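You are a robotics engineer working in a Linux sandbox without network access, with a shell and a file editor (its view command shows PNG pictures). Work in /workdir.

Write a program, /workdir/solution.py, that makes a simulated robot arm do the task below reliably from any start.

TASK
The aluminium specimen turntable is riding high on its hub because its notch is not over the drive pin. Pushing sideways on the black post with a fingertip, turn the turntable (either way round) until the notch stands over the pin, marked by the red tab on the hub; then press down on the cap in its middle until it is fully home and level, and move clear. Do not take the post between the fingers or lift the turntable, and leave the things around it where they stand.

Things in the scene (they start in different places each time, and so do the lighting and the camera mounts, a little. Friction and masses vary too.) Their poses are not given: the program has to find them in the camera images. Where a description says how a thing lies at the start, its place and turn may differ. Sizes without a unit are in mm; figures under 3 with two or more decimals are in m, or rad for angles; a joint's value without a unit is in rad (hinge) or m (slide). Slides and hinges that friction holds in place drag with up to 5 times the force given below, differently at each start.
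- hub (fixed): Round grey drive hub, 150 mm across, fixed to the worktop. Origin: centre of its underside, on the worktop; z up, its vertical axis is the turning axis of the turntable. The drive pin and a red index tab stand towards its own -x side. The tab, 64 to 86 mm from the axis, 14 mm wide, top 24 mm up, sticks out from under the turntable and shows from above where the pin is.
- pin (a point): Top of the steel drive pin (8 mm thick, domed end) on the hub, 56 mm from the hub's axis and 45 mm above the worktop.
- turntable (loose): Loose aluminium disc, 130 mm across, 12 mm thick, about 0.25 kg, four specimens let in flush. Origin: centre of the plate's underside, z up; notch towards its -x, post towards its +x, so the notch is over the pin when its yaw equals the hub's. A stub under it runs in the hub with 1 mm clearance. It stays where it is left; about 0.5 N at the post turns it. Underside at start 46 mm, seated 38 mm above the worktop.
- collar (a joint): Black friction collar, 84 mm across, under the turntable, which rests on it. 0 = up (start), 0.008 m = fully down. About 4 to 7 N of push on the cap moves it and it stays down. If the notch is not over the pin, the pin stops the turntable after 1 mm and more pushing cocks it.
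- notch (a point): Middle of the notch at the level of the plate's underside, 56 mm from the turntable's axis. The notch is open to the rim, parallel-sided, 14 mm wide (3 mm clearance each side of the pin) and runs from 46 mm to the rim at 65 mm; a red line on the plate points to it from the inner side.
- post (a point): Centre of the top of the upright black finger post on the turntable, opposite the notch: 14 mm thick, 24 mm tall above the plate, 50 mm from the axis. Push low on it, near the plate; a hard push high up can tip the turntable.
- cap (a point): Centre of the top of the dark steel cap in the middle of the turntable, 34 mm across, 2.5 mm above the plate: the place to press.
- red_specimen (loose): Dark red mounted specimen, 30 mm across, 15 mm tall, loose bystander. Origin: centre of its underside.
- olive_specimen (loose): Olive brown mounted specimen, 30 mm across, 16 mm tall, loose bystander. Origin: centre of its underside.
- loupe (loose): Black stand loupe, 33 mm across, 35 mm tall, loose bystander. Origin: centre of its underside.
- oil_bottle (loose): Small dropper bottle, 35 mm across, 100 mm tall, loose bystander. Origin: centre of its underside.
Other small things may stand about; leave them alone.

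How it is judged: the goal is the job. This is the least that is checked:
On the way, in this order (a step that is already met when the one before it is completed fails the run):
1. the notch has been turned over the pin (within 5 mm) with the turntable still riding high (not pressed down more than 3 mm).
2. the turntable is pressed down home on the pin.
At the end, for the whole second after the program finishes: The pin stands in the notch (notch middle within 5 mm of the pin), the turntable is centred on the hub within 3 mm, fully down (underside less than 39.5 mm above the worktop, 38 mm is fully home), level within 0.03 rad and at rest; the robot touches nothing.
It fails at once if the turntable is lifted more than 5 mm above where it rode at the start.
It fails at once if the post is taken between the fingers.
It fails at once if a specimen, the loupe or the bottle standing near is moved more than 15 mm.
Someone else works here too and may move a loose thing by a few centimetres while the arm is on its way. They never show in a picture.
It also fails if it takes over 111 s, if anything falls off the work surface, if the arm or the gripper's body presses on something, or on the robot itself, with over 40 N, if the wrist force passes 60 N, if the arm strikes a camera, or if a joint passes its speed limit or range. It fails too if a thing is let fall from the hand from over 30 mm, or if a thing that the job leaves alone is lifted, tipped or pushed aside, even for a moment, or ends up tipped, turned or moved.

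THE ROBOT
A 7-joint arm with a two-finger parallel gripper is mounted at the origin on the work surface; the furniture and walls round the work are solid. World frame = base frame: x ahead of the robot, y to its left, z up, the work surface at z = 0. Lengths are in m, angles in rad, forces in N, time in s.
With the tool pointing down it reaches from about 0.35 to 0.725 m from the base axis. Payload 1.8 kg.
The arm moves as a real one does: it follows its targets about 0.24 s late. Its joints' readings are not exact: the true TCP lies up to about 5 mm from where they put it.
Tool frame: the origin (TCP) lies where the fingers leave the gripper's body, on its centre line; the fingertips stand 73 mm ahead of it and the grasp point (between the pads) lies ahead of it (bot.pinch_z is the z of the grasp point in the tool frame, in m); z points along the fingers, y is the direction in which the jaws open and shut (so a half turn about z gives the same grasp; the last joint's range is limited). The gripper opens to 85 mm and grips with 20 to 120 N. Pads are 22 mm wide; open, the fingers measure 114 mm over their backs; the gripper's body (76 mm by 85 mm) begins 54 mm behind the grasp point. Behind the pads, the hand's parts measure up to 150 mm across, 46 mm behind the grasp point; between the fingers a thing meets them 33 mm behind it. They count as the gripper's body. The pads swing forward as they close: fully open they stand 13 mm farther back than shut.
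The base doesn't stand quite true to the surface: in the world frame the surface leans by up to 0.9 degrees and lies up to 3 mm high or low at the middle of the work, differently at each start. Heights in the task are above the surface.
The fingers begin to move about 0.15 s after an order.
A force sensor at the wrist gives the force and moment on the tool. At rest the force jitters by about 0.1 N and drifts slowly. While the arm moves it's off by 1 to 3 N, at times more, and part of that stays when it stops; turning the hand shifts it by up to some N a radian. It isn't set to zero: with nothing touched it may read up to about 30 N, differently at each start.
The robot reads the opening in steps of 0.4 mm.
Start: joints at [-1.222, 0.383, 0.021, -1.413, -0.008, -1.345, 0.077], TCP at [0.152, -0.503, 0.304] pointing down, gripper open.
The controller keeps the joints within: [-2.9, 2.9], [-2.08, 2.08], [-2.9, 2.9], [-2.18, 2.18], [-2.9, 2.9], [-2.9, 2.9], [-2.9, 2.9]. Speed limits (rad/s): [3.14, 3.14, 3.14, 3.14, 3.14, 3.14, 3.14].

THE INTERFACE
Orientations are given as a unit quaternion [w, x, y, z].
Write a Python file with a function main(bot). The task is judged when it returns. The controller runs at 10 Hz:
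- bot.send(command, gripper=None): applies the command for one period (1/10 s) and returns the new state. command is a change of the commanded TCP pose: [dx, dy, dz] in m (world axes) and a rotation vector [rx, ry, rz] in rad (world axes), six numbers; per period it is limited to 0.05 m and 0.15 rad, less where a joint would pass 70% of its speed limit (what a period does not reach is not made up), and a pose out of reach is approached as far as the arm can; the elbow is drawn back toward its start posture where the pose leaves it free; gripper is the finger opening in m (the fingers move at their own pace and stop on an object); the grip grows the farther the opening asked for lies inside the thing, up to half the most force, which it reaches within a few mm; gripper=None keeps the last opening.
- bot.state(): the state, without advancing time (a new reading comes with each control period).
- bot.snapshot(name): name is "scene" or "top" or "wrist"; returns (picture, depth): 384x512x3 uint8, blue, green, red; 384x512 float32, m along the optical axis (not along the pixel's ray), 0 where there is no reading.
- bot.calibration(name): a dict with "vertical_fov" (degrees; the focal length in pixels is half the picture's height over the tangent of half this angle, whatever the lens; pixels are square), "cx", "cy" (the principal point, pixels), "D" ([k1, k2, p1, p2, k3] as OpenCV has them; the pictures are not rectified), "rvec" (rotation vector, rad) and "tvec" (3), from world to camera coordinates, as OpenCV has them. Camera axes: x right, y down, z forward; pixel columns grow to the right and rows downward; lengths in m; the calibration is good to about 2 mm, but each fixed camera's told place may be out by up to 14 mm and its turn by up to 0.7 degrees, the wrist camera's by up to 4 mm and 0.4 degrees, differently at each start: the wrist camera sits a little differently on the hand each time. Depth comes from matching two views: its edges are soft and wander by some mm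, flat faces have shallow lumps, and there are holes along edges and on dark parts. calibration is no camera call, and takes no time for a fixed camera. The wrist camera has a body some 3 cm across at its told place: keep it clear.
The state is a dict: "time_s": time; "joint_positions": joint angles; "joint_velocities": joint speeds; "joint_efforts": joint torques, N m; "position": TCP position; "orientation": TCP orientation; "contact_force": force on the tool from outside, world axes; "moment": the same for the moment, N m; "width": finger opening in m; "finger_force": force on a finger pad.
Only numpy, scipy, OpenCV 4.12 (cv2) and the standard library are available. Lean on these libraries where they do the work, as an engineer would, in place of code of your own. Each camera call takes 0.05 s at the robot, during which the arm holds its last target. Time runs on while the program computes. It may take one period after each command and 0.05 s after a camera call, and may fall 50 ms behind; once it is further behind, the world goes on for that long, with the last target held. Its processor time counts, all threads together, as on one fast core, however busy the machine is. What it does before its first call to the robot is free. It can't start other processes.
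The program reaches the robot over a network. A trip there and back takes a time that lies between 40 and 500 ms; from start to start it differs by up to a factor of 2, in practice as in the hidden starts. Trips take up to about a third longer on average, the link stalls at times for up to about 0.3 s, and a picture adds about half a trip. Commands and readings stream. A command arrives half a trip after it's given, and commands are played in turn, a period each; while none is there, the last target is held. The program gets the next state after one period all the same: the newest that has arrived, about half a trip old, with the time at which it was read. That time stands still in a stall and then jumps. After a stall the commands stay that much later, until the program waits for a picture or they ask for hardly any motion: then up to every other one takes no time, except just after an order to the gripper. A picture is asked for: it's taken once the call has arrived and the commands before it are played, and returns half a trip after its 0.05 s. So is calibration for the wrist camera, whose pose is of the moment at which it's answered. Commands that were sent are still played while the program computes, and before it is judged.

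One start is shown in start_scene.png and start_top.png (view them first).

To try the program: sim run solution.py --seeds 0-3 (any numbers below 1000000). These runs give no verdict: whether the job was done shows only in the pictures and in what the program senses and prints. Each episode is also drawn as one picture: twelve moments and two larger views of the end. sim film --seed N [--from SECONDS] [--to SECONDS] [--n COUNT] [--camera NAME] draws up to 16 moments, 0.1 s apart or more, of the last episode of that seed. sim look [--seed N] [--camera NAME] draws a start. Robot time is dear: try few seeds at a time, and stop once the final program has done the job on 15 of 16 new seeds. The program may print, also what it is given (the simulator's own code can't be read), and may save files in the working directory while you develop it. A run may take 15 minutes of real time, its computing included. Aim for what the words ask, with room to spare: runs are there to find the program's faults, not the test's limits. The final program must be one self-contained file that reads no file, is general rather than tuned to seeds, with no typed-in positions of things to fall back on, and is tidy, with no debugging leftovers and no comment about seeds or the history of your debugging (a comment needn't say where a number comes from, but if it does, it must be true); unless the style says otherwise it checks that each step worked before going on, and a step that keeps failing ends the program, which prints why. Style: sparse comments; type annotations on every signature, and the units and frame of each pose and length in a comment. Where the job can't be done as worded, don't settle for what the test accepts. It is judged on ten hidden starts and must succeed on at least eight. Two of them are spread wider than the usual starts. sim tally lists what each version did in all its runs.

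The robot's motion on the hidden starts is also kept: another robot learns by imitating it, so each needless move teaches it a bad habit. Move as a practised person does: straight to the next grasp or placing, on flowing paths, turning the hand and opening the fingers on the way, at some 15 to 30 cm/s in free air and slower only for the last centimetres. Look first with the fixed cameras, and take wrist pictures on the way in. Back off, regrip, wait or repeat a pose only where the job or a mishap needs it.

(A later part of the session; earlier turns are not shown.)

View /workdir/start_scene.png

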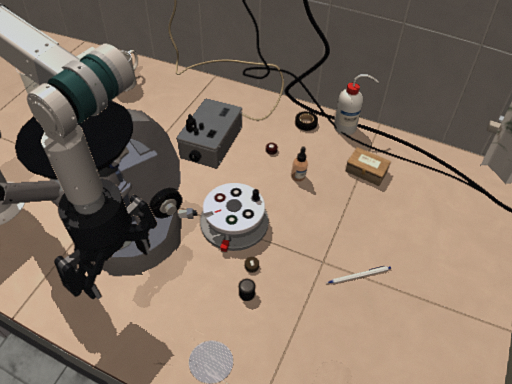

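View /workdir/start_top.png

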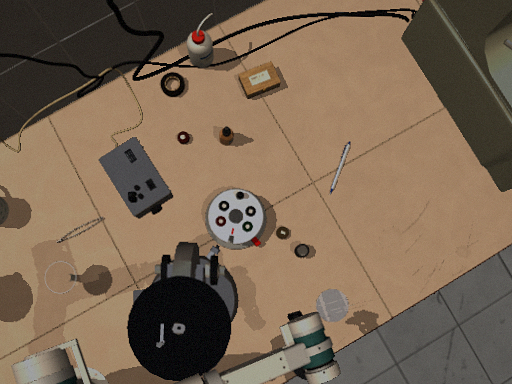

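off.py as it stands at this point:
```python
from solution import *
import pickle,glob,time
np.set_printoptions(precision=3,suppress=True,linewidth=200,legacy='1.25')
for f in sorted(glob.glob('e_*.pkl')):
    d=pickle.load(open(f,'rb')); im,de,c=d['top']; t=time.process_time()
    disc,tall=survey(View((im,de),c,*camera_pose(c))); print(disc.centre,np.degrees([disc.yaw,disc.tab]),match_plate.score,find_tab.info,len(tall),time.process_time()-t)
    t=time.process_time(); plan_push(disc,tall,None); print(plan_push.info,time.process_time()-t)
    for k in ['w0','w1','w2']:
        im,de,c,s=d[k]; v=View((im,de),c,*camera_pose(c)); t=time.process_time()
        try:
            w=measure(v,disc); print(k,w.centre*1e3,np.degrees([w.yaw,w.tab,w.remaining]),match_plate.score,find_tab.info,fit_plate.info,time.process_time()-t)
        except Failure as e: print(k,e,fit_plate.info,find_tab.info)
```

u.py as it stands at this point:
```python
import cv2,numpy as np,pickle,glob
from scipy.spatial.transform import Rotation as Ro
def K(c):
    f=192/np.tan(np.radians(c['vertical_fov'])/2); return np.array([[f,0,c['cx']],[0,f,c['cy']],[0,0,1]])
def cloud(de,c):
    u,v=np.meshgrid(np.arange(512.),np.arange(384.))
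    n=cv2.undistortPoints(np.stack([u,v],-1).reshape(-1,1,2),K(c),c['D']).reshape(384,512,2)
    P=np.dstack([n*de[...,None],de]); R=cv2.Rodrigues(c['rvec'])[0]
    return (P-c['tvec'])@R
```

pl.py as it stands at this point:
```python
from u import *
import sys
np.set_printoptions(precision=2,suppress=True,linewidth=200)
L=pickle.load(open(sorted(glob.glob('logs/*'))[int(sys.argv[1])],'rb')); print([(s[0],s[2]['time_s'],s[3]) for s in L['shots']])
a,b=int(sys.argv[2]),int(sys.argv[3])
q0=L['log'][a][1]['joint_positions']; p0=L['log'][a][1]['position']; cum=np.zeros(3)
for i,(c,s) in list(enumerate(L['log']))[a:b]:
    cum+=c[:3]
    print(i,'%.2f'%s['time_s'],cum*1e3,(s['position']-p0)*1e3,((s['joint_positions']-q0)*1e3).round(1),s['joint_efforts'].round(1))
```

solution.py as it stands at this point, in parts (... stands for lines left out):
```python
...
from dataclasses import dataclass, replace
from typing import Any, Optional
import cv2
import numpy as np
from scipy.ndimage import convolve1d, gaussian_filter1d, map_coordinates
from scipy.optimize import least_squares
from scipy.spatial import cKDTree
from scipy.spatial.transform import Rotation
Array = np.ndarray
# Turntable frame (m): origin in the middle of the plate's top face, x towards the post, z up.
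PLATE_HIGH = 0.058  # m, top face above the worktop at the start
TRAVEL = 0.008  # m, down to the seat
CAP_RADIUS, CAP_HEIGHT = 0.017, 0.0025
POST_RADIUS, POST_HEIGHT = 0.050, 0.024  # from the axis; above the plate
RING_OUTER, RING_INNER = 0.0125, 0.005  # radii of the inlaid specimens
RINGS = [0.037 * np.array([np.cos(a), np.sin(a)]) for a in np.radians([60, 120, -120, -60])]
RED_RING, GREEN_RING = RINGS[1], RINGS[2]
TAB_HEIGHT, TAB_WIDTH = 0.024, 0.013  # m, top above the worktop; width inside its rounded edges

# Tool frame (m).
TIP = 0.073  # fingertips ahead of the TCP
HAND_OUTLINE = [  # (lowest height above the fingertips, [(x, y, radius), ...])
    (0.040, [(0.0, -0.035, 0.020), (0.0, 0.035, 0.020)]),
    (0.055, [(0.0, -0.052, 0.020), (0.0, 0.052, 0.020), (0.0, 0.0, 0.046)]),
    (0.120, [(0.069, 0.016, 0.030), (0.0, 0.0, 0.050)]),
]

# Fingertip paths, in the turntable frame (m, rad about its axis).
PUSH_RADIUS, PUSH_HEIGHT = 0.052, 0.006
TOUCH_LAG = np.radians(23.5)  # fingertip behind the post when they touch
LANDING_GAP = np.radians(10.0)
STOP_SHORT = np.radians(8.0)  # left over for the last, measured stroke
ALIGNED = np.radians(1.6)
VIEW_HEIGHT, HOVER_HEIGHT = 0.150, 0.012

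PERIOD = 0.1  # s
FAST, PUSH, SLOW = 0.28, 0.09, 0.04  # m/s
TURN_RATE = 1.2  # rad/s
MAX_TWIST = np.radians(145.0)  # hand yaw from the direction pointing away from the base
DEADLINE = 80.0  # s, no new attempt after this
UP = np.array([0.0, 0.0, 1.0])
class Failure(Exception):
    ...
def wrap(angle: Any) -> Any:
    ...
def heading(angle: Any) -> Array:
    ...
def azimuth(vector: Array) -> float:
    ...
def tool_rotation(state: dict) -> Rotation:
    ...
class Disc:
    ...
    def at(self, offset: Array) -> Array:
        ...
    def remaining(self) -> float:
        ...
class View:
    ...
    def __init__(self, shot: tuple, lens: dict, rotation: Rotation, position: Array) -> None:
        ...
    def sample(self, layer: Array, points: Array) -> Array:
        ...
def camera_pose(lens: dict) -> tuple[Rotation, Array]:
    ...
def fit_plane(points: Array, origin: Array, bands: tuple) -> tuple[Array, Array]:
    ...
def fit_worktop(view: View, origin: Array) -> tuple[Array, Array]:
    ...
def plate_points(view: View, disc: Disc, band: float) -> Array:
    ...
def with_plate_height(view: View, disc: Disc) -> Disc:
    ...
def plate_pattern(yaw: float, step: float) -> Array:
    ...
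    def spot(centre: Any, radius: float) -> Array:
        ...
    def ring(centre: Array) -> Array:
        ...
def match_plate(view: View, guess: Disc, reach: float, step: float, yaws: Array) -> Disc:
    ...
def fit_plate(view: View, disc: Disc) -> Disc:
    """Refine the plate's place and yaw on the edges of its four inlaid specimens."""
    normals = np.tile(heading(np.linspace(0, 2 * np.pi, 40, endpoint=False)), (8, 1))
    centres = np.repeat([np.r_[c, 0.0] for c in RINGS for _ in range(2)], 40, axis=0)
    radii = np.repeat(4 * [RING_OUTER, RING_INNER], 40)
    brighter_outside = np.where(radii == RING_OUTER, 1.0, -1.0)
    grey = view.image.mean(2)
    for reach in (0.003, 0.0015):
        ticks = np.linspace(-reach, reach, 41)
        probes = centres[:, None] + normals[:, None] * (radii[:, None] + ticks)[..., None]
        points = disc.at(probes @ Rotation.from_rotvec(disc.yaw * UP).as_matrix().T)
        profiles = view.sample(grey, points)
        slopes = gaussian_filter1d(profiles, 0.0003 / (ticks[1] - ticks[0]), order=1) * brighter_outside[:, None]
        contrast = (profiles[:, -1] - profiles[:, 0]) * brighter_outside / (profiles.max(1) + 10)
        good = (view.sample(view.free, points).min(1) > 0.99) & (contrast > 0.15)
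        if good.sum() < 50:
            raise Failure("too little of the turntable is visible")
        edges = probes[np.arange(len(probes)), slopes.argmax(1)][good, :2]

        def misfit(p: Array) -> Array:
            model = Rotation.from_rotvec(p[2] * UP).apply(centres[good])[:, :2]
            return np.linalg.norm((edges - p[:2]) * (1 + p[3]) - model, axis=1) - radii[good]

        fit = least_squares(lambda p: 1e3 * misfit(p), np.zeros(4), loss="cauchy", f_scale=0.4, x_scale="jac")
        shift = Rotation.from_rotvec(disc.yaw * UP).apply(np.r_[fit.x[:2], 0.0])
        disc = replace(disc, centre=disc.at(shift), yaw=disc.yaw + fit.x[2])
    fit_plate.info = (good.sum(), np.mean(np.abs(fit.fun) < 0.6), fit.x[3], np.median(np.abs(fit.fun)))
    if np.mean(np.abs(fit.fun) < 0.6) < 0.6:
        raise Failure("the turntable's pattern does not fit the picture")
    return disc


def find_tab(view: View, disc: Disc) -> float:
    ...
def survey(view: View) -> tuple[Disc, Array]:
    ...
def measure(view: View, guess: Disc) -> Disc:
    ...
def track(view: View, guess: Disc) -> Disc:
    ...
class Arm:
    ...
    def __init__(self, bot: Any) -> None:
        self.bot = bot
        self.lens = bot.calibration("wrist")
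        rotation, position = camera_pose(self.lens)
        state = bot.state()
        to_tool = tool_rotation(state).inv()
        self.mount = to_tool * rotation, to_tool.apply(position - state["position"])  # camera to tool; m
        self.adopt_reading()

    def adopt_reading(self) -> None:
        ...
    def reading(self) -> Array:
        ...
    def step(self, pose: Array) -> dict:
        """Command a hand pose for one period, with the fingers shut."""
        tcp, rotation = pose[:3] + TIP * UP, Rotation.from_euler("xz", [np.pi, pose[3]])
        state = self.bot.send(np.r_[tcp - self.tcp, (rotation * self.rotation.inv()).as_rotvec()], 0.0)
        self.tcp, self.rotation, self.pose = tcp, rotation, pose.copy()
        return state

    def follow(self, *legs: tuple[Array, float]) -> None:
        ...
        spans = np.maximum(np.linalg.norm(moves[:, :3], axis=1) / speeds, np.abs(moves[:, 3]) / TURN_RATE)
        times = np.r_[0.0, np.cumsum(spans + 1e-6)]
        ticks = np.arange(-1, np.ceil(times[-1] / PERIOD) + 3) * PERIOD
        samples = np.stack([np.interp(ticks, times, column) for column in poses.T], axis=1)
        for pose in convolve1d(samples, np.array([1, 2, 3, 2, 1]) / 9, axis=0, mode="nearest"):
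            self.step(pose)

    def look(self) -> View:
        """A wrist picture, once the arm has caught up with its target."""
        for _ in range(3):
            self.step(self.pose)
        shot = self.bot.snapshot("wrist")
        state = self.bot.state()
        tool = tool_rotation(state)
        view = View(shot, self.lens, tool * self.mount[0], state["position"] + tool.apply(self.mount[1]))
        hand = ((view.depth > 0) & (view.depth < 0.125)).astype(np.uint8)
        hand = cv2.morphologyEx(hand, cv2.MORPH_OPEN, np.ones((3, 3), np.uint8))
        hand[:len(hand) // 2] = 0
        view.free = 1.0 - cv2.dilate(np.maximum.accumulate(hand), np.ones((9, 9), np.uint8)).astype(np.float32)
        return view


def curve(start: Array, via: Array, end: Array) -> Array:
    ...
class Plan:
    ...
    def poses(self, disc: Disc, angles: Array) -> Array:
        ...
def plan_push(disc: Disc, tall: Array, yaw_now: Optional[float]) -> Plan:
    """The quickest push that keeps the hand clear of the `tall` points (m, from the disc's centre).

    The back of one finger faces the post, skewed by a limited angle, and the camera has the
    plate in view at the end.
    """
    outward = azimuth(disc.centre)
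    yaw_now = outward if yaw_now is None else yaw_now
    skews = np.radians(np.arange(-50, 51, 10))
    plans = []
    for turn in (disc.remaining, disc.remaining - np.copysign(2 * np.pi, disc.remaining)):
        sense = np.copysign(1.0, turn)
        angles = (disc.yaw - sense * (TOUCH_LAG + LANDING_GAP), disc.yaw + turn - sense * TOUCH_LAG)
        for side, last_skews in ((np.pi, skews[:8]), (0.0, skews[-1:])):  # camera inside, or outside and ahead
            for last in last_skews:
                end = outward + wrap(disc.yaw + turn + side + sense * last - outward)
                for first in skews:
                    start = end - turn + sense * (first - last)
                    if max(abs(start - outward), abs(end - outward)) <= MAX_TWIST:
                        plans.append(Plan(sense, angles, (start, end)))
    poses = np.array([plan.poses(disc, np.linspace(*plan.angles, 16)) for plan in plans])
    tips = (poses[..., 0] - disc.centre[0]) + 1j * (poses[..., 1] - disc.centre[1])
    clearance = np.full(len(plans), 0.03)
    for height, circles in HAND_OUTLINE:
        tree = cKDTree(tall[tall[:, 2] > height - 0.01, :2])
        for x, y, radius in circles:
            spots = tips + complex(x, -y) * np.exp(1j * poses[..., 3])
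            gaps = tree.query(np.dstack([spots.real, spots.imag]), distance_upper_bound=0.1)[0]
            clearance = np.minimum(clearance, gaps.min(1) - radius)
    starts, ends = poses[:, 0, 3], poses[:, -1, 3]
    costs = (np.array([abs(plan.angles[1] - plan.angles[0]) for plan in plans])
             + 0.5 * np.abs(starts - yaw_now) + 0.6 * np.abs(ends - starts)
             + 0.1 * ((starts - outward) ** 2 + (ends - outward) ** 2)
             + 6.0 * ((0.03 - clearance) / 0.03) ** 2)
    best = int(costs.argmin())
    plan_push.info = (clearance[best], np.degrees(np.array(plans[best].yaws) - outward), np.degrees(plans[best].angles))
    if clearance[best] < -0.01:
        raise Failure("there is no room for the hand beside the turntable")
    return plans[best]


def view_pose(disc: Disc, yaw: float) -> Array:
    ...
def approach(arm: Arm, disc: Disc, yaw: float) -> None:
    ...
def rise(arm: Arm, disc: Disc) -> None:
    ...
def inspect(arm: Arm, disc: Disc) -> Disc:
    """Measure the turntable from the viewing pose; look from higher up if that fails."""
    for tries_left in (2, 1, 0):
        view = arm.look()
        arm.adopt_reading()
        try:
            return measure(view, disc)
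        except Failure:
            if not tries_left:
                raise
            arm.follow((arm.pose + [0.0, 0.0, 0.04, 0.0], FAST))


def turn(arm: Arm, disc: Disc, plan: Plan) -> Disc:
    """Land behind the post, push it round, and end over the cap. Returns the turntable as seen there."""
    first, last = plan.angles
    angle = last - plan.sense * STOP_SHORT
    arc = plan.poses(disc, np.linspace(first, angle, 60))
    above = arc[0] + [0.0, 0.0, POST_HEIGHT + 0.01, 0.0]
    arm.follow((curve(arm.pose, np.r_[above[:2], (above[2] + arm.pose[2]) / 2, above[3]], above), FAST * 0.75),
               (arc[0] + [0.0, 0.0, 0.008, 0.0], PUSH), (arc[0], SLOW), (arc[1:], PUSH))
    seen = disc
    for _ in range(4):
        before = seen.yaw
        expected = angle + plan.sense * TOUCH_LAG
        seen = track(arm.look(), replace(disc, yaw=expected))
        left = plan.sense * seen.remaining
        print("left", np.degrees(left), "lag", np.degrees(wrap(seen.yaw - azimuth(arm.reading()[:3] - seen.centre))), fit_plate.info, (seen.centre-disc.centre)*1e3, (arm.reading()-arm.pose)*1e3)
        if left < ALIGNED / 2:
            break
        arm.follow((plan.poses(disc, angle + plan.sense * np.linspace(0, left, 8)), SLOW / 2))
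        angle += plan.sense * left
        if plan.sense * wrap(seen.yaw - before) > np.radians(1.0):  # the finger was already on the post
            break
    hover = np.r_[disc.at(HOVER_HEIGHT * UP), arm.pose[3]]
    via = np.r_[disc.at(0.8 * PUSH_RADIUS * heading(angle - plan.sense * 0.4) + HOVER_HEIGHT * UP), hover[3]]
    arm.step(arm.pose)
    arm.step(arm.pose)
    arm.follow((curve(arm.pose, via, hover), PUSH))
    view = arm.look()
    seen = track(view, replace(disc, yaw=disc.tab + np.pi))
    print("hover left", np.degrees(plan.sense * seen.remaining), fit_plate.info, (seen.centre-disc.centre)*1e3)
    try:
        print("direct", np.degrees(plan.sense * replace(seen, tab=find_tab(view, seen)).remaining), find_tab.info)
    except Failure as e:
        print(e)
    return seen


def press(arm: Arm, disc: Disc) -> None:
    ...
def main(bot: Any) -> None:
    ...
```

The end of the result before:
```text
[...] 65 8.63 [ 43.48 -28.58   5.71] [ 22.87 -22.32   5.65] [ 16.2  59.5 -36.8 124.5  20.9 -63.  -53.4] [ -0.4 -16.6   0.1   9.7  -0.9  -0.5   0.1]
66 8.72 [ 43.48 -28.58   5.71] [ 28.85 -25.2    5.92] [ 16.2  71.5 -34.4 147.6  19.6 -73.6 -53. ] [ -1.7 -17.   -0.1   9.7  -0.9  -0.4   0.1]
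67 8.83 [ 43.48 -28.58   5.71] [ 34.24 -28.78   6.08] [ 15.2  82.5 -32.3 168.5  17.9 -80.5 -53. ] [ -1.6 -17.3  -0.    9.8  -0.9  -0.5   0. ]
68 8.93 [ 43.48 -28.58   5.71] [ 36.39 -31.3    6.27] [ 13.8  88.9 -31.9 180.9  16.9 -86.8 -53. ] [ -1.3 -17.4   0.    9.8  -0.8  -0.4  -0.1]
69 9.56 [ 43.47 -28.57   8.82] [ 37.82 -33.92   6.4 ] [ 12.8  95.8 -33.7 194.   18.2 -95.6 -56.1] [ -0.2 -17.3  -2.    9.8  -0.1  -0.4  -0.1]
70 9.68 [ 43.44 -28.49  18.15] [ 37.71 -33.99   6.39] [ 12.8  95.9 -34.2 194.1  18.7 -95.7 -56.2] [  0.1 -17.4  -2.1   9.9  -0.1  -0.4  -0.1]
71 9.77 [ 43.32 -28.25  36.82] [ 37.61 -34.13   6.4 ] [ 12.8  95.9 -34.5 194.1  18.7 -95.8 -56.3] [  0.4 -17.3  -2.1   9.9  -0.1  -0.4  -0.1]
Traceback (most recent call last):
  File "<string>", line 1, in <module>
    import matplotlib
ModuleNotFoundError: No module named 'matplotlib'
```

```bash
cd /workdir; python3 - <<'E'
s=open('solution.py').read()
def rep(a,b):
    global s
    assert s.count(a)==1,a
    s=s.replace(a,b)
rep("PUSH_RADIUS, PUSH_HEIGHT = 0.052, 0.006\nTOUCH_LAG = np.radians(23.5)","PUSH_RADIUS, PUSH_HEIGHT = 0.054, 0.007\nPUSH_OPENING, MAX_OPENING = 0.006, 0.044  # of the gripper\nTOUCH_LAG = np.radians(26.0)")
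rep("RED_RING, GREEN_RING = RINGS[1], RINGS[2]\n","RED_RING, GREEN_RING = RINGS[1], RINGS[2]\nFOOT_RADIUS = 0.010  # of the washer under the post\n")
rep('''        self.bot = bot
''','''        self.bot, self.opening = bot, PUSH_OPENING
''')
rep("as_rotvec()], 0.0)","as_rotvec()], self.opening)")
rep("for one period, with the fingers shut.","for one period.")
rep('''    def look(self) -> View:
        """A wrist picture, once the arm has caught up with its target."""
        for _ in range(3):
            self.step(self.pose)
''','''    def hold(self, periods: int) -> None:
        for _ in range(periods):
            self.step(self.pose)

    def spread(self, opening: float) -> None:
        """Open the fingers gently, slowing towards `opening` (m), with the arm held still."""
        while opening - self.opening > 1e-5:
            left = opening - self.opening
            self.opening += min(left, np.clip(left / 2, 0.0012, 0.005))
            self.hold(1)

    def look(self, settle: int = 3) -> View:
        """A wrist picture, after `settle` periods for the arm to catch up with its target."""
        self.hold(settle)
''')
rep('''    """Refine the plate's place and yaw on the edges of its four inlaid specimens."""
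    normals = np.tile(heading(np.linspace(0, 2 * np.pi, 40, endpoint=False)), (8, 1))
    centres = np.repeat([np.r_[c, 0.0] for c in RINGS for _ in range(2)], 40, axis=0)
    radii = np.repeat(4 * [RING_OUTER, RING_INNER], 40)
    brighter_outside = np.where(radii == RING_OUTER, 1.0, -1.0)
''','''    """Refine the plate's place and yaw on the edges of its specimens and of the post's foot."""
    circles = [(*c, 0.0, r) for c in RINGS for r in (RING_OUTER, RING_INNER)] + [(POST_RADIUS, 0.0, 0.001, FOOT_RADIUS)]
    normals = np.tile(heading(np.linspace(0, 2 * np.pi, 40, endpoint=False)), (len(circles), 1))
    centres, radii = np.repeat(circles, 40, axis=0)[:, :3], np.repeat(circles, 40, axis=0)[:, 3]
    brighter_outside = np.where(radii == RING_INNER, -1.0, 1.0)
''')
rep('''(edges - p[:2]) * (1 + p[3]) - model''','''edges - p[:2] - model''')
rep("np.zeros(4), loss","np.zeros(3), loss")
rep("fit.x[3], np.median","np.median")
rep("angles = (disc.yaw - sense * (TOUCH_LAG + LANDING_GAP), disc.yaw + turn - sense * TOUCH_LAG)",
    "stroke = sense * (abs(turn) - STOP_SHORT)\n        angles = (disc.yaw - sense * (TOUCH_LAG + LANDING_GAP), disc.yaw + stroke - sense * TOUCH_LAG)")
rep("for side, last_skews in ((np.pi, skews[:8]), (0.0, skews[-1:])):","for side, last_skews in ((np.pi, skews[4:8]), (0.0, skews[8:9])):")
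rep("wrap(disc.yaw + turn + side","wrap(disc.yaw + stroke + side")
rep("start = end - turn + sense","start = end - stroke + sense")
a=s.index("    first, last = plan.angles"); b=s.index("    view = arm.look()\n    seen = track")
s=s[:a]+'''    arc = plan.poses(disc, np.linspace(*plan.angles, 60))
    above = arc[0] + [0.0, 0.0, POST_HEIGHT + 0.01, 0.0]
    arm.follow((curve(arm.pose, np.r_[above[:2], (above[2] + arm.pose[2]) / 2, above[3]], above), FAST * 0.75),
               (arc[0] + [0.0, 0.0, 0.008, 0.0], PUSH), (arc[0], SLOW), (arc[1:], PUSH))
    seen = track(arm.look(), replace(disc, yaw=plan.angles[1] + plan.sense * TOUCH_LAG))
    while True:
        left = plan.sense * seen.remaining
        print("left %.2f" % np.degrees(left), arm.opening, arm.bot.state()["width"], fit_plate.info, match_plate.score, (seen.centre-disc.centre)*1e3, (arm.reading()-arm.pose)*1e3)
        opening = arm.opening + 2 * POST_RADIUS * left
        if left < ALIGNED / 2 or opening > MAX_OPENING:
            break
        arm.spread(opening)
        seen = track(arm.look(2), replace(seen, yaw=disc.tab + np.pi))
    arm.opening = 0.0
    arm.hold(1)
    hover = np.r_[disc.at(HOVER_HEIGHT * UP), arm.pose[3]]
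    via = np.r_[disc.at(0.8 * PUSH_RADIUS * heading(plan.angles[1] - plan.sense * 0.3) + HOVER_HEIGHT * UP), hover[3]]
    arm.follow((curve(arm.pose, via, hover), PUSH))
'''+s[b:]
open('solution.py','w').write(s)
E
python3 off.py | cut -c1-170; cat solution.py tail.py > dev.py; sim run dev.py --seeds 1-2
```

```text
[ 0.505 -0.39   0.058] [ 24.   340.55] 0.12441473 (0.57047635, 0.011942415406771243) 15 0.3376506680000002
(0.03, array([-68.374,   0.176]), array([-12.  , 126.55])) 0.002261800999999952
w0 the red tab is not in the picture (358, 0.9301675977653632, 0.08364807444342925) (0.2347828, 0.013066407445055593)
w1 [ 519.614 -401.006   58.666] [ 23.74  341.174 137.433] 0.08083688 (0.24512728, 0.013206906449841056) (306, 0.9117647058823529, 0.08929489207658248) 0.18144810899999997
w2 [ 519.429 -401.463   61.024] [ 23.808 341.926 138.119] 0.090428114 (0.21100555, 0.013206906449841129) (340, 0.9235294117647059, 0.09162258966337365) 0.1840637009999999
[ 0.489 -0.359  0.058] [132.   356.35] 0.12589525 (0.5462171, 0.011661417397200032) 131 0.3153721719999998
(0.03, array([ 8.243, 14.593]), array([ 96.  , 142.35])) 0.002817210999999986
w0 [ 486.055 -355.684   62.544] [133.905 358.274  44.369] 0.12051304 (0.3748614, 0.014049900478554337) (352, 0.9659090909090909, 0.08661536430917047) 0.18469928099999988
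w1 [ 485.47  -356.3     62.455] [133.894 358.074  44.18 ] 0.10518437 (0.36678746, 0.015173892516838686) (321, 0.9781931464174455, 0.09003198043950993) 0.1882771609999998
w2 [ 486.599 -361.474   64.634] [133.573 358.426  44.854] 0.09703003 (0.37120932, 0.013909401473768873) (284, 0.897887323943662, 0.09259586555981134) 0.19543779400000005
seed 1: ran (21.12 s, 0.68 s of it while the program computed)
  peaks (forces smoothed over 0.04 s; joint_speed as a share of its limit): {'wrist_N': 22.85, 'joint_speed': 0.29}
  printed:
    top [ 0.505 -0.39   0.058] [ 24.   340.55] 0.12441473 (0.57047635, 0.011942415406771243)
    wrist [ 0.521 -0.404  0.058] [ 23.544 340.974 137.429] 0.08720572 (0.30099523, 0.013347405454626662) (354, 0.9322033898305084, 0.08033771000118045)
    (0.03, array([-68.662,   0.767]), array([-12.456, 126.974]))
    left 11.41 0.006 0.006064 (345, 0.9217391304347826, 0.07769411592042051) 0.09688585 [-2.912  1.614  1.453] [-0.065  0.735 -1.279  2.469]
    left -1.04 0.02590861759674285 0.025772 (345, 0.9391304347826087, 0.0750824637158927) 0.09650551 [-1.326  2.186 -0.271] [ 0.827  0.871 -0.054  2.283]
    hover left -0.9060716611792596 (235, 0.9829787234042553, 0.08063697082710646) [-2.353  0.532  0.557]
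    direct -0.10607166117930938 (0.2582929, 0.013628403464197662)
    2.70 5.97 -0.2 | 2.40 5.07 -0.3 | 2.10 4.50 -0.3 | 1.80 3.92 -0.2 | 1.50 3.18 -0.2 | 1.20 2.49 -0.1 | 0.90 1.97 -0.1 | 0.60 1.55 -0.2 | 0.30 1.22 -0.1 | 0.00 0.88 -0.1 | -0.30 0.53 -0.3 | -0.60 0.22 -0.3 | -0.90 -0.07 -0.1 | -1.20 -0.37 -0.0 | -1.50 -0.67 -0.1 | -1.80 -0.99 0.1 | -2.10 -1.28 0.2 | -2.40 -1.58 -0.0 | -2.70 -1.85 0.1 | -3.00 -2.15 0.0 | -3.30 -2.42 0.0 | -3.60 -2.55 1.2 | -3.90 -2.57 2.3 | -4.20 -2.60 3.6 | -4.50 -2.63 5.4 | -4.80 -2.65 6.4 | -5.10 -2.67 7.1 | -5.40 -2.68 7.5 | -5.70 -2.69 8.4 | -6.00 -2.73 8.7 | -6.30 -2.90 9.1 | -6.60 -3.10 9.1 | -6.90 -3.37 8.9 | -7.20 -3.58 9.0 | -7.50 -3.85 9.0 | -7.80 -4.14 9.1 | -8.10 -4.46 9.0 | -8.40 -4.82 9.0 | -8.70 -5.11 9.1 | -9.00 -5.39 9.0 | -9.30 -5.70 9.1 | -9.60 -5.99 8.9 | -9.90 -6.29 9.0 | -10.20 -6.63 9.1 | -10.50 -6.92 8.9 | -10.80 -7.20 9.0 | -11.10 -7.50 8.9 | -11.40 -7.80 9.0 | -11.70 -8.13 9.1 | -12.00 -8.41 8.9 | -12.30 -8.73 9.2 | -12.60 -9.03 9.1 | -12.90 -9.31 9.0 | -13.20 -9.63 9.1 | -13.50 -9.91 8.8 | -13.80 -10.21 9.1 | -14.10 -10.54 9.2 | -14.40 -10.71 9.4 | -14.70 -10.73 10.7 | -15.00 -10.75 11.4 | -15.30 -10.75 12.0 | -15.60 -10.77 13.0 | -15.90 -10.78 13.5 | -16.20 -10.79 14.1 | -16.50 -10.81 15.4 | -16.80 -10.82 15.9 | -17.10 -10.83 16.7 | -17.40 -10.84 17.5 | -17.70 -10.86 18.6 | -18.00 -10.86 19.0 | 
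     logs/r_1799214463458.pkl
seed 2: ran (23.34 s, 0.83 s of it while the program computed)
  peaks (forces smoothed over 0.04 s; joint_speed as a share of its limit): {'wrist_N': 30.42, 'joint_speed': 0.31}
  printed:
    top [ 0.509 -0.349  0.058] [351.    52.15] 0.12306563 (0.6131996, 0.012504411425913374)
    wrist [ 0.501 -0.347  0.057] [ 351.612   52.374 -119.239] 0.11950742 (0.3882902, 0.013768902468983267) (360, 1.0, 0.08546091270454506)
    (0.03, array([ -23.682, -114.92 ]), array([387.612, 266.374]))
    left 10.62 0.006 0.006064 (185, 0.9405405405405406, 0.16045274691510286) 0.046730675 [-1.788 -5.948  2.603] [-0.696 -0.858  0.1    1.799]
    left 2.40 0.024528660726743062 0.024635 (196, 0.923469387755102, 0.2023922699475756) 0.046426915 [0.514 1.623 0.22 ] [ 0.255  0.531 -0.041  2.455]
    left 0.73 0.028719582160447336 0.028804 (200, 0.96, 0.18992495050290786) 0.044207707 [0.749 1.507 0.298] [ 0.445  0.864 -0.15   1.581]
    hover left 0.6483676457782869 (275, 0.9745454545454545, 0.11219275639472864) [1.438 1.855 0.022]
    the red tab is not in the picture
    2.70 8.43 0.1 | 2.40 7.74 0.2 | 2.10 7.24 -0.0 | 1.80 6.38 0.3 | 1.50 5.00 0.0 | 1.20 3.87 0.3 | 0.90 3.05 0.1 | 0.60 2.54 0.2 | 0.30 2.07 0.0 | -0.00 1.68 0.1 | -0.30 1.31 0.1 | -0.60 0.97 0.2 | -0.90 0.67 0.1 | -1.20 0.36 0.0 | -1.50 0.07 0.2 | -1.80 -0.22 0.1 | -2.10 -0.43 0.8 | -2.40 -0.48 2.4 | -2.70 -0.52 3.9 | -3.00 -0.54 5.3 | -3.30 -0.69 5.7 | -3.60 -0.91 5.7 | -3.90 -1.09 5.7 | -4.20 -1.29 5.8 | -4.50 -1.62 6.0 | -4.80 -1.99 6.0 | -5.10 -2.26 6.0 | -5.40 -2.61 5.9 | -5.70 -2.92 5.8 | -6.00 -3.22 5.9 | -6.30 -3.47 5.9 | -6.60 -3.82 6.0 | -6.90 -4.10 6.0 | -7.20 -4.43 6.1 | -7.50 -4.73 5.9 | -7.80 -5.03 6.0 | -8.10 -5.33 5.8 | -8.40 -5.63 5.8 | -8.70 -5.89 5.8 | -9.00 -5.89 5.8 | -9.30 -6.54 5.8 | -9.60 -6.84 5.7 | -9.90 -7.08 5.7 | -10.20 -7.34 5.8 | -10.50 -7.60 5.7 | -10.80 -7.89 5.6 | -11.10 -8.18 5.9 | -11.40 -8.48 5.6 | -11.70 -8.51 6.8 | -12.00 -8.53 7.5 | -12.30 -8.53 8.0 | -12.60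 -8.54 8.9 | -12.90 -8.56 10.1 | -13.20 -8.58 11.1 | -13.50 -8.59 11.7 | -13.80 -8.59 11.6 | -14.10 -8.61 13.0 | -14.40 -8.62 13.8 | -14.70 -8.63 14.5 | -15.00 -8.65 15.5 | -15.30 -8.65 16.2 | -15.60 -8.65 16.2 | -15.90 -8.68 18.2 | -16.20 -8.69 19.2 | -16.50 -8.70 19.7 | -16.80 -8.73 21.2 | -17.10 -8.74 22.0 | -17.40 -8.74 23.1 | -17.70 -8.76 23.9 | -18.00 -8.78 25.0 | 
     logs/r_1799214467699.pkl
seed 1 drawn, picture: /workdir/pics/film_7_1.png
seed 2 drawn, picture: /workdir/pics/film_7_2.png
2 run
```

View /workdir/pics/film_7_2.png

```bash
cd /workdir; cat > sh.py <<'E'
from u import *
import sys
rows=[]
for k in sys.argv[1:]:
    L=pickle.load(open(sorted(glob.glob('logs/*'))[int(k)],'rb'))
    ims=[cv2.resize(s[1][0],None,fx=.75,fy=.75,interpolation=3) for s in L['shots'][1:6]]; ims+=[ims[0]*0]*(5-len(ims)); rows.append(np.hstack(ims))
    print([(s[0],s[2]['time_s'],s[3]) for s in L['shots']])
cv2.imwrite('m.png',np.vstack(rows))
E
python3 sh.py -2 -1; python3 pl.py -1 52 80
```

View /workdir/m.png

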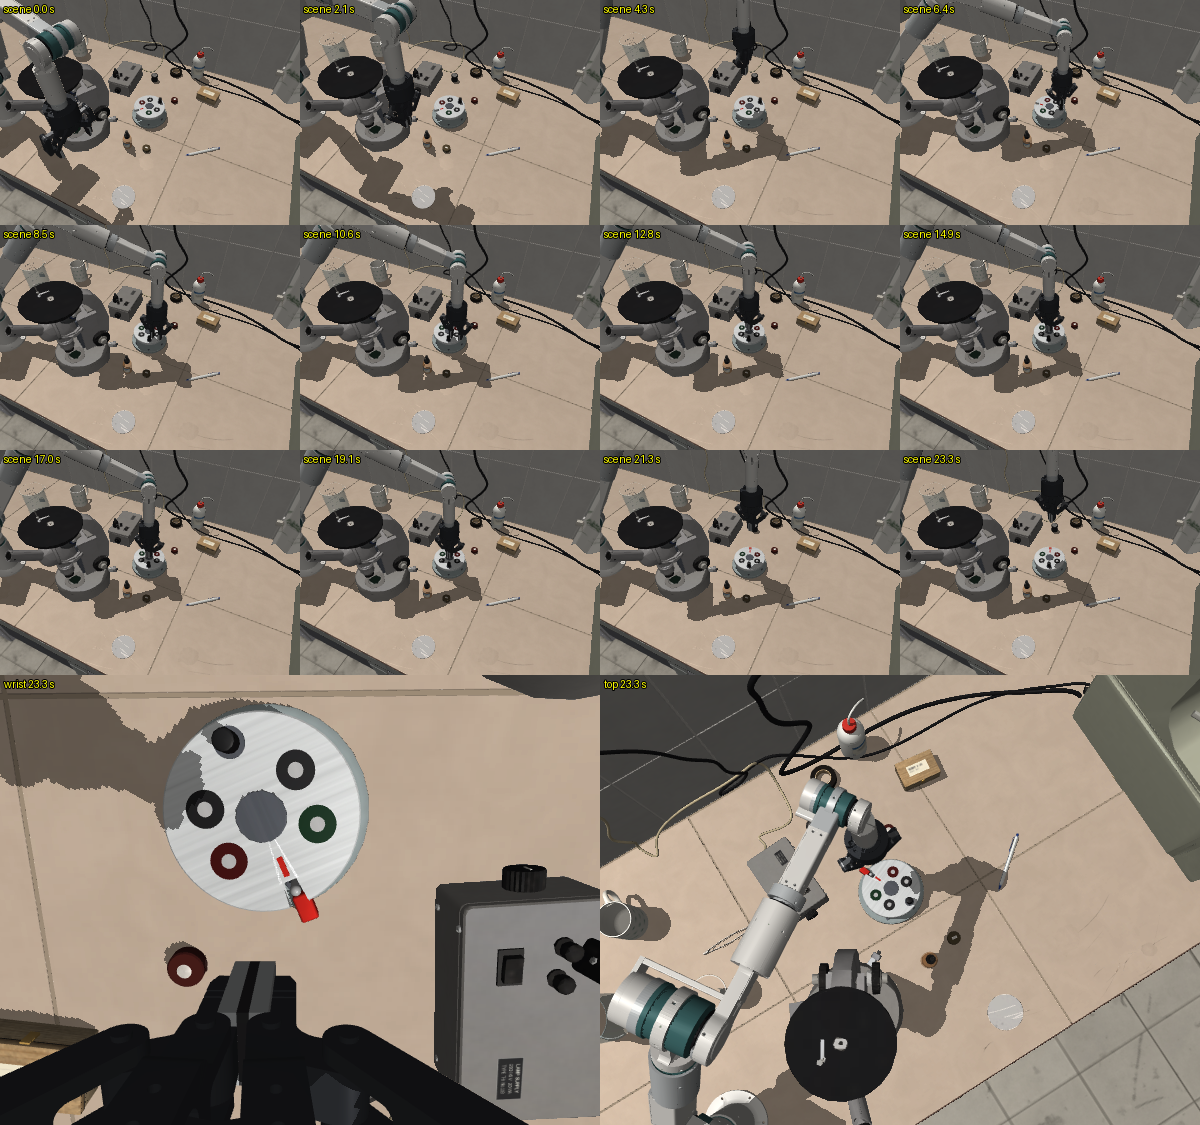

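```text
[('top', 0.25, 0), ('wrist', 3.275, 22), ('wrist', 7.1167, 55), ('wrist', 8.4667, 64), ('wrist', 10.3833, 79), ('wrist', 19.725, 168)]
[('top', 0.35, 0), ('wrist', 3.7, 22), ('wrist', 7.6417, 54), ('wrist', 9.0333, 62), ('wrist', 10.1167, 67), ('wrist', 12.225, 82), ('wrist', 21.8917, 172)]
[('top', 0.35, 0), ('wrist', 3.7, 22), ('wrist', 7.6417, 54), ('wrist', 9.0333, 62), ('wrist', 10.1167, 67), ('wrist', 12.225, 82), ('wrist', 21.8917, 172)]
52 6.99 [0. 0. 0.] [0. 0. 0.] [0. 0. 0. 0. 0. 0. 0.] [ -0.2 -30.3  -4.6   4.5  -0.5   0.6   0.1]
53 7.08 [0. 0. 0.] [-3.05 -0.16  0.  ] [ 0.  -3.9 -5.4 -8.7  5.1  4.4 43.8] [ -1.7 -30.3  -4.6   4.5  -0.5   0.5   0.1]
54 7.82 [0. 0. 0.] [-11.34  -6.71   4.46] [-21.9 -24.5  18.4 -31.2 -29.5  19.4 126.3] [ -2.1 -31.2  -1.6   4.9  -1.1   0.4   0.1]
55 7.92 [0. 0. 0.] [-11.31  -6.68   4.48] [-22.2 -24.7  19.2 -31.4 -30.3  19.5 126.7] [ -2.  -31.2  -1.5   4.9  -0.8   0.4   0.1]
56 7.99 [0. 0. 0.] [-11.29  -6.65   4.48] [-22.2 -24.7  19.5 -31.5 -30.8  19.5 126.8] [ -1.9 -31.2  -1.5   4.9  -0.5   0.4   0.1]
57 8.12 [0. 0. 0.] [-11.25  -6.6    4.49] [-22.3 -24.9  20.  -31.6 -31.4  19.5 127.1] [ -1.9 -31.2  -1.3   4.8  -0.2   0.4   0.1]
58 8.21 [0. 0. 0.] [-10.93  -6.99   4.59] [-23.3 -25.4  22.  -32.  -33.5  21.6 128.1] [ -1.7 -30.9  -1.1   4.7  -0.5   0.5   0.1]
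59 8.31 [0. 0. 0.] [-10.28  -7.04   4.57] [-25.7 -26.4  26.1 -32.9 -34.4  24.4 130.3] [ -1.5 -30.8  -1.1   4.8  -0.9  -0.    0.1]
60 8.41 [0. 0. 0.] [-10.23  -7.06   4.57] [-28.4 -27.6  32.  -34.  -39.9  24.7 124.4] [ -1.4 -30.9  -1.    4.4  -0.8  -0.5   0.1]
61 8.52 [0. 0. 0.] [-10.3   -6.57   4.46] [-31.7 -29.   38.9 -35.5 -44.4  24.  129. ] [ -1.6 -31.   -0.9   4.5  -0.8  -0.6   0.1]
62 9.21 [0. 0. 0.] [-10.56  -5.53   4.29] [-48.5 -35.8  71.8 -42.8 -68.8  23.1 152.7] [ -1.4 -30.7  -0.8   4.6  -0.8  -0.1   0.1]
63 9.30 [0. 0. 0.] [-10.56  -5.52   4.29] [-48.8 -35.9  72.3 -43.  -69.2  23.1 153.1] [ -1.5 -30.7  -0.8   4.6  -0.8  -0.1   0.1]
64 9.41 [0. 0. 0.] [-10.56  -5.51   4.29] [-48.9 -36.   72.6 -43.  -69.4  23.1 153.3] [ -1.4 -30.7  -0.8   4.6  -0.8  -0.    0.1]
65 9.51 [0. 0. 0.] [-10.56  -5.51   4.28] [-49.1 -36.   72.9 -43.1 -69.7  23.1 153.6] [ -1.5 -30.7  -0.8   4.6  -0.8   0.1   0.1]
66 9.60 [0. 0. 0.] [-10.55  -5.35   4.24] [-49.9 -36.4  74.5 -43.5 -70.5  22.9 154.5] [ -1.6 -30.7  -0.7   4.8  -0.8   0.2   0.1]
67 10.29 [0. 0. 0.] [-10.39  -5.31   4.22] [-62.1 -41.   97.6 -48.6 -88.3  25.  167.5] [ -1.7 -30.8  -0.8   4.8  -1.    0.4   0.1]
68 10.39 [0.55 0.79 0.23] [-10.43  -5.4    4.25] [-62.3 -41.1  98.  -48.6 -88.9  25.  171.6] [ -1.7 -30.8  -0.8   4.8  -0.9   0.4  -0. ]
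69 10.49 [1.91 3.32 0.86] [-10.45  -5.44   4.26] [-62.5 -41.1  98.2 -48.7 -89.1  25.1 173.4] [ -1.7 -30.8  -0.8   4.8  -1.    0.4  -0.1]
70 10.57 [4.13 8.58 1.98] [-10.45  -5.46   4.27] [-62.5 -41.1  98.3 -48.7 -89.2  25.1 173.5] [ -1.7 -30.8  -0.8   4.8  -1.    0.4  -0.1]
71 10.69 [ 6.03 15.99  3.18] [-10.46  -5.65   4.38] [-63.1 -41.4  99.4 -48.7 -91.   25.1 171.9] [ -1.8 -30.8  -0.8   4.4  -0.9   0.4  -0.1]
72 10.77 [ 6.97 24.64  4.19] [-10.77  -5.87   4.44] [-64.2 -41.8 100.9 -49.3 -93.2  25.1 171.7] [ -1.3 -30.7  -0.5   4.8  -0.8   0.5  -0.1]
73 10.88 [ 6.64 33.51  4.84] [-10.28  -4.9    4.52] [-64.8 -43.  104.9 -50.6 -95.5  25.1 173. ] [ -0.9 -30.9  -0.6   4.8  -0.8   0.5   0.1]
74 10.99 [ 5.65 41.71  5.23] [-9.65 -3.28  5.05] [-64.3 -45.6 108.9 -53.4 -98.6  25.6 178.8] [  1.4 -31.   -0.6   4.8  -0.9   0.4   0.1]
75 11.09 [ 4.56 48.19  5.44] [-9.   -0.28  5.92] [ -61.7  -50.1  112.1  -58.9 -100.5   26.8  187.1] [  1.4 -30.9  -0.5   4.8  -0.9   0.4   0.1]
76 11.19 [ 3.82 52.    5.53] [-8.41  4.5   6.96] [ -55.8  -57.   114.3  -68.7 -103.2   29.9  197.5] [  2.6 -30.8  -0.1   4.8  -0.8   0.4   0.1]
77 11.29 [ 3.48 53.55  5.56] [-6.14 13.54  7.93] [ -43.7  -66.3  116.3  -83.2 -102.6   35.2  208.8] [  1.2 -30.3  -0.6   4.7  -0.9   0.4   0.1]
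78 11.38 [ 3.42 53.84  5.56] [-4.12 23.21  8.64] [ -29.   -76.2  117.5  -99.8 -105.2   41.9  219.2] [  1.2 -30.   -0.5   4.7  -0.8   0.4   0.1]
79 11.49 [ 3.42 53.84  5.56] [-2.17 35.15  9.03] [ -14.5  -88.3  119.6 -120.5 -100.1   50.6  230.4] [  0.1 -29.6  -1.3   4.8  -1.2   0.5   0.1]
```

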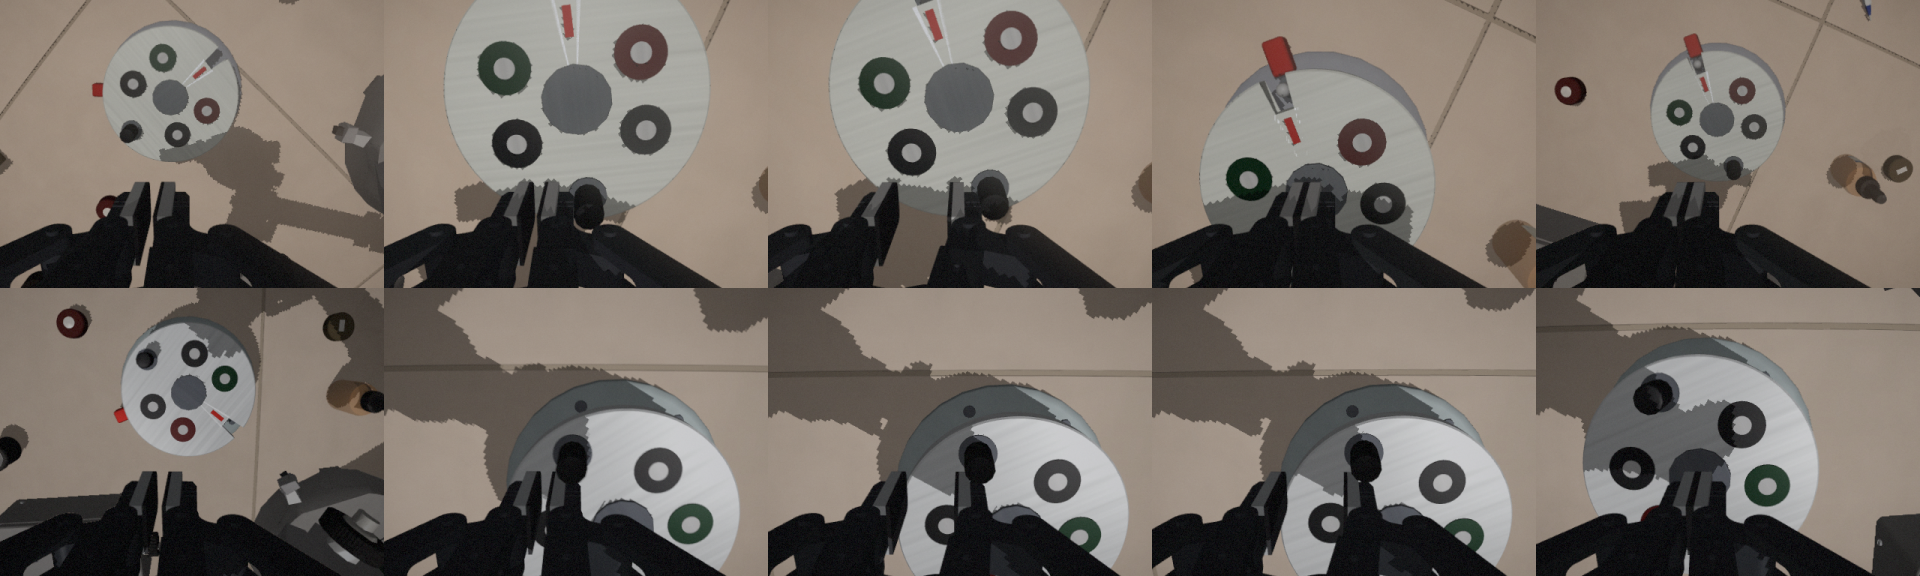

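```bash
cd /workdir; cat > tm.py <<'E'
from u import *
import sys
np.set_printoptions(precision=2,suppress=True,linewidth=200)
for k in sys.argv[1:]:
  L=pickle.load(open(sorted(glob.glob('logs/*'))[int(k)],'rb'))
  for n,im,s,i in L['shots'][1:3]:
    ref=L['log'][i+1][1]
    def f(s): return '%.2f'%s['time_s'],(s['position']-ref['position'])*1e3,np.degrees((Ro.from_quat(np.roll(s['orientation'],-1))*Ro.from_quat(np.roll(ref['orientation'],-1)).inv()).as_rotvec()), s['joint_velocities']
    for j in range(i-8,i): print(j,L['log'][j][0]*1e3,*f(L['log'][j][1]))
    print('shot',*f(s)); print(*f(L['log'][i][1]))
E
python3 tm.py -1 -2
```

```text
14 [18.79 18.31 -2.4  -0.    0.   16.24] 2.48 [-143.36 -116.86   15.61] [ 0.13 -0.3  -6.73] [ 0.42  0.11  0.11  0.13 -0.07 -0.03  0.36]
15 [14.84 15.64 -2.07  0.    0.   13.29] 2.58 [-121.51 -104.07   14.16] [ 0.11 -0.27 -5.88] [ 0.42  0.11  0.11  0.12 -0.06 -0.03  0.35]
16 [ 9.22 10.25 -1.37  0.    0.    8.47] 2.67 [-98.29 -88.62  12.32] [ 0.14 -0.28 -4.93] [ 0.42  0.1   0.1   0.11 -0.06 -0.02  0.34]
17 [ 3.99  4.62 -0.62  0.    0.    3.73] 2.77 [-76.09 -71.94  10.27] [ 0.15 -0.27 -3.94] [ 0.42  0.1   0.09  0.1  -0.05 -0.01  0.34]
18 [ 0.96  1.15 -0.16  0.   -0.    0.92] 2.86 [-58.43 -57.16   8.41] [ 0.17 -0.29 -3.12] [ 0.42  0.1   0.08  0.09 -0.05 -0.    0.32]
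19 [0. 0. 0. 0. 0. 0.] 2.97 [-37.27 -37.94   5.94] [ 0.2  -0.39 -2.1 ] [ 0.38  0.09  0.07  0.08 -0.04  0.02  0.28]
20 [0. 0. 0. 0. 0. 0.] 3.08 [-19.88 -20.83   3.72] [ 0.22 -0.53 -1.23] [ 0.3   0.07  0.04  0.06 -0.02 -0.    0.22]
21 [0. 0. 0. 0. 0. 0.] 3.17 [-9.6  -9.47  2.21] [ 0.24 -0.41 -0.54] [ 0.2   0.06 -0.    0.05 -0.06 -0.02  0.12]
shot 3.70 [-0.24 -0.43  0.06] [-0.03 -0.01 -0.07] [ 0.01  0.   -0.02  0.    0.01 -0.   -0.01]
3.99 [-0.03 -0.06  0.  ] [-0.    0.   -0.01] [ 0.  0. -0.  0.  0.  0. -0.]
46 [  -7.44   -1.71   -0.02   -0.      0.   -107.75] 6.39 [47.18 29.64 -2.18] [ 0.51  0.05 45.63] [ 0.    0.05 -0.22  0.05  0.17 -0.01  0.97]
47 [ -5.8   -0.76  -0.01   0.    -0.   -82.17] 6.49 [42.7  23.6  -2.27] [ 0.48  0.   38.81] [-0.01  0.02 -0.22 -0.    0.17  0.02  0.97]
48 [ -3.08  -0.22  -0.    -0.     0.   -43.26] 6.59 [37.   17.98 -1.83] [ 0.51  0.02 31.94] [-0.01 -0.   -0.22  0.    0.19 -0.02  0.98]
49 [ -1.11  -0.02  -0.    -0.    -0.   -15.51] 6.68 [31.38 13.64 -1.39] [ 0.55  0.06 25.67] [-0.    0.   -0.21 -0.08  0.19  0.06  0.96]
50 [-0.08  0.    0.   -0.    0.   -1.09] 6.79 [23.62  9.74 -3.6 ] [ 0.67  0.15 18.38] [-0.   -0.02 -0.2  -0.14  0.17  0.06  0.92]
51 [0. 0. 0. 0. 0. 0.] 6.89 [16.48  7.54 -4.46] [ 0.81  0.15 12.19] [ 0.   -0.05 -0.16 -0.13  0.17  0.07  0.83]
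52 [0. 0. 0. 0. 0. 0.] 6.99 [11.31  6.68 -4.48] [0.92 0.01 7.22] [-0.   -0.05 -0.09 -0.12  0.1   0.06  0.63]
53 [0. 0. 0. 0. 0. 0.] 7.08 [ 8.27  6.52 -4.47] [ 0.95 -0.02  4.32] [ 0.   -0.04 -0.04 -0.09  0.03  0.05  0.45]
shot 7.64 [ 0.09  0.01 -0.1 ] [-0.01  0.03  0.05] [-0.04 -0.02  0.03 -0.01  0.02  0.01  0.02]
7.82 [-0.02 -0.03 -0.01] [ 0.01 -0.01 -0.01] [-0.   -0.    0.01 -0.   -0.01  0.    0.01]
14 [ 21.54  15.14  -2.66  -0.     0.   -40.36] 2.21 [-139.06  -85.49   17.43] [-0.06 -0.22 13.8 ] [ 0.43  0.22  0.03  0.31 -0.02 -0.1   0.85]
15 [ 17.28  13.26  -2.33   0.     0.   -33.44] 2.31 [-113.61  -74.19   15.46] [-0.05 -0.22 11.43] [ 0.42  0.21  0.02  0.3  -0.02 -0.09  0.85]
16 [ 10.96   8.95  -1.57  -0.     0.   -21.71] 2.41 [-88.86 -61.45  13.22] [-0.04 -0.23  9.04] [ 0.42  0.2   0.02  0.28 -0.01 -0.08  0.84]
17 [ 4.83  4.12 -0.72  0.    0.   -9.73] 2.52 [-63.12 -46.31  10.52] [-0.02 -0.33  6.53] [ 0.4   0.19  0.02  0.25  0.01 -0.04  0.79]
18 [ 1.22  1.08 -0.19  0.    0.   -2.49] 2.62 [-41.55 -32.52   8.12] [-0.13 -0.47  4.48] [ 0.37  0.16  0.01  0.22 -0.01 -0.02  0.69]
19 [0. 0. 0. 0. 0. 0.] 2.71 [-24.55 -19.38   6.08] [-0.09 -0.49  3.01] [ 0.34  0.13  0.01  0.17 -0.02 -0.04  0.57]
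20 [0. 0. 0. 0. 0. 0.] 2.82 [-9.96 -6.98  4.  ] [ 0.1  -0.59  1.7 ] [ 0.18  0.09  0.01  0.11 -0.13 -0.02  0.37]
21 [0. 0. 0. 0. 0. 0.] 2.91 [-4.16 -2.64  3.31] [-0.06 -0.46  0.92] [ 0.1   0.05  0.01  0.07 -0.02 -0.03  0.2 ]
shot 3.27 [-0.28 -0.34  0.41] [-0.03 -0.06 -0.03] [-0.02  0.01  0.01  0.    0.   -0.    0.01]
3.56 [-0.8  -1.04 -0.03] [ 0.02 -0.01 -0.14] [ 0.02  0.    0.01  0.   -0.    0.    0.  ]
47 [-8.3  -2.21  0.08  0.    0.   80.63] 6.06 [52.78  2.45 -3.6 ] [ -0.33   0.21 -29.09] [-0.1  -0.19  0.09 -0.38 -0.08  0.17 -0.8 ]
48 [-6.87 -2.73  0.06 -0.    0.   69.04] 6.17 [42.88  4.   -3.42] [ -0.36   0.25 -24.11] [-0.12 -0.18  0.04 -0.35 -0.03  0.15 -0.83]
49 [-4.63 -2.34  0.04 -0.    0.   48.23] 6.26 [34.    3.63 -3.1 ] [ -0.46   0.29 -19.91] [-0.14 -0.17  0.06 -0.32 -0.06  0.15 -0.84]
50 [-2.14 -1.24  0.02 -0.   -0.   22.93] 6.37 [24.31  2.24 -2.6 ] [ -0.57   0.28 -14.86] [-0.15 -0.15  0.09 -0.27 -0.03  0.12 -0.85]
51 [-0.62 -0.41  0.    0.    0.    6.86] 6.47 [15.54  4.29 -2.75] [  0.02   0.5  -10.13] [-0.14 -0.11  0.14 -0.22 -0.06  0.03 -0.66]
52 [0. 0. 0. 0. 0. 0.] 6.58 [11.7   4.87 -2.74] [ 0.17  0.21 -5.97] [-0.11 -0.08  0.1  -0.15 -0.01  0.14 -0.66]
53 [0. 0. 0. 0. 0. 0.] 6.67 [ 8.5   4.27 -2.61] [ 0.13  0.07 -3.14] [-0.06 -0.05  0.01 -0.1  -0.03  0.05 -0.48]
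54 [0. 0. 0. 0. 0. 0.] 6.78 [ 4.99  2.67 -2.58] [ 0.13  0.07 -1.1 ] [-0.05 -0.02  0.   -0.05 -0.03  0.02 -0.24]
shot 7.12 [ 0.35 -0.37 -0.43] [ 0.03 -0.02 -0.03] [ 0.03 -0.01 -0.05  0.    0.04  0.   -0.03]
7.29 [ 0.04 -0.09 -0.08] [ 0.01 -0.01 -0.  ] [ 0.01 -0.   -0.02  0.    0.01  0.   -0.01]
```

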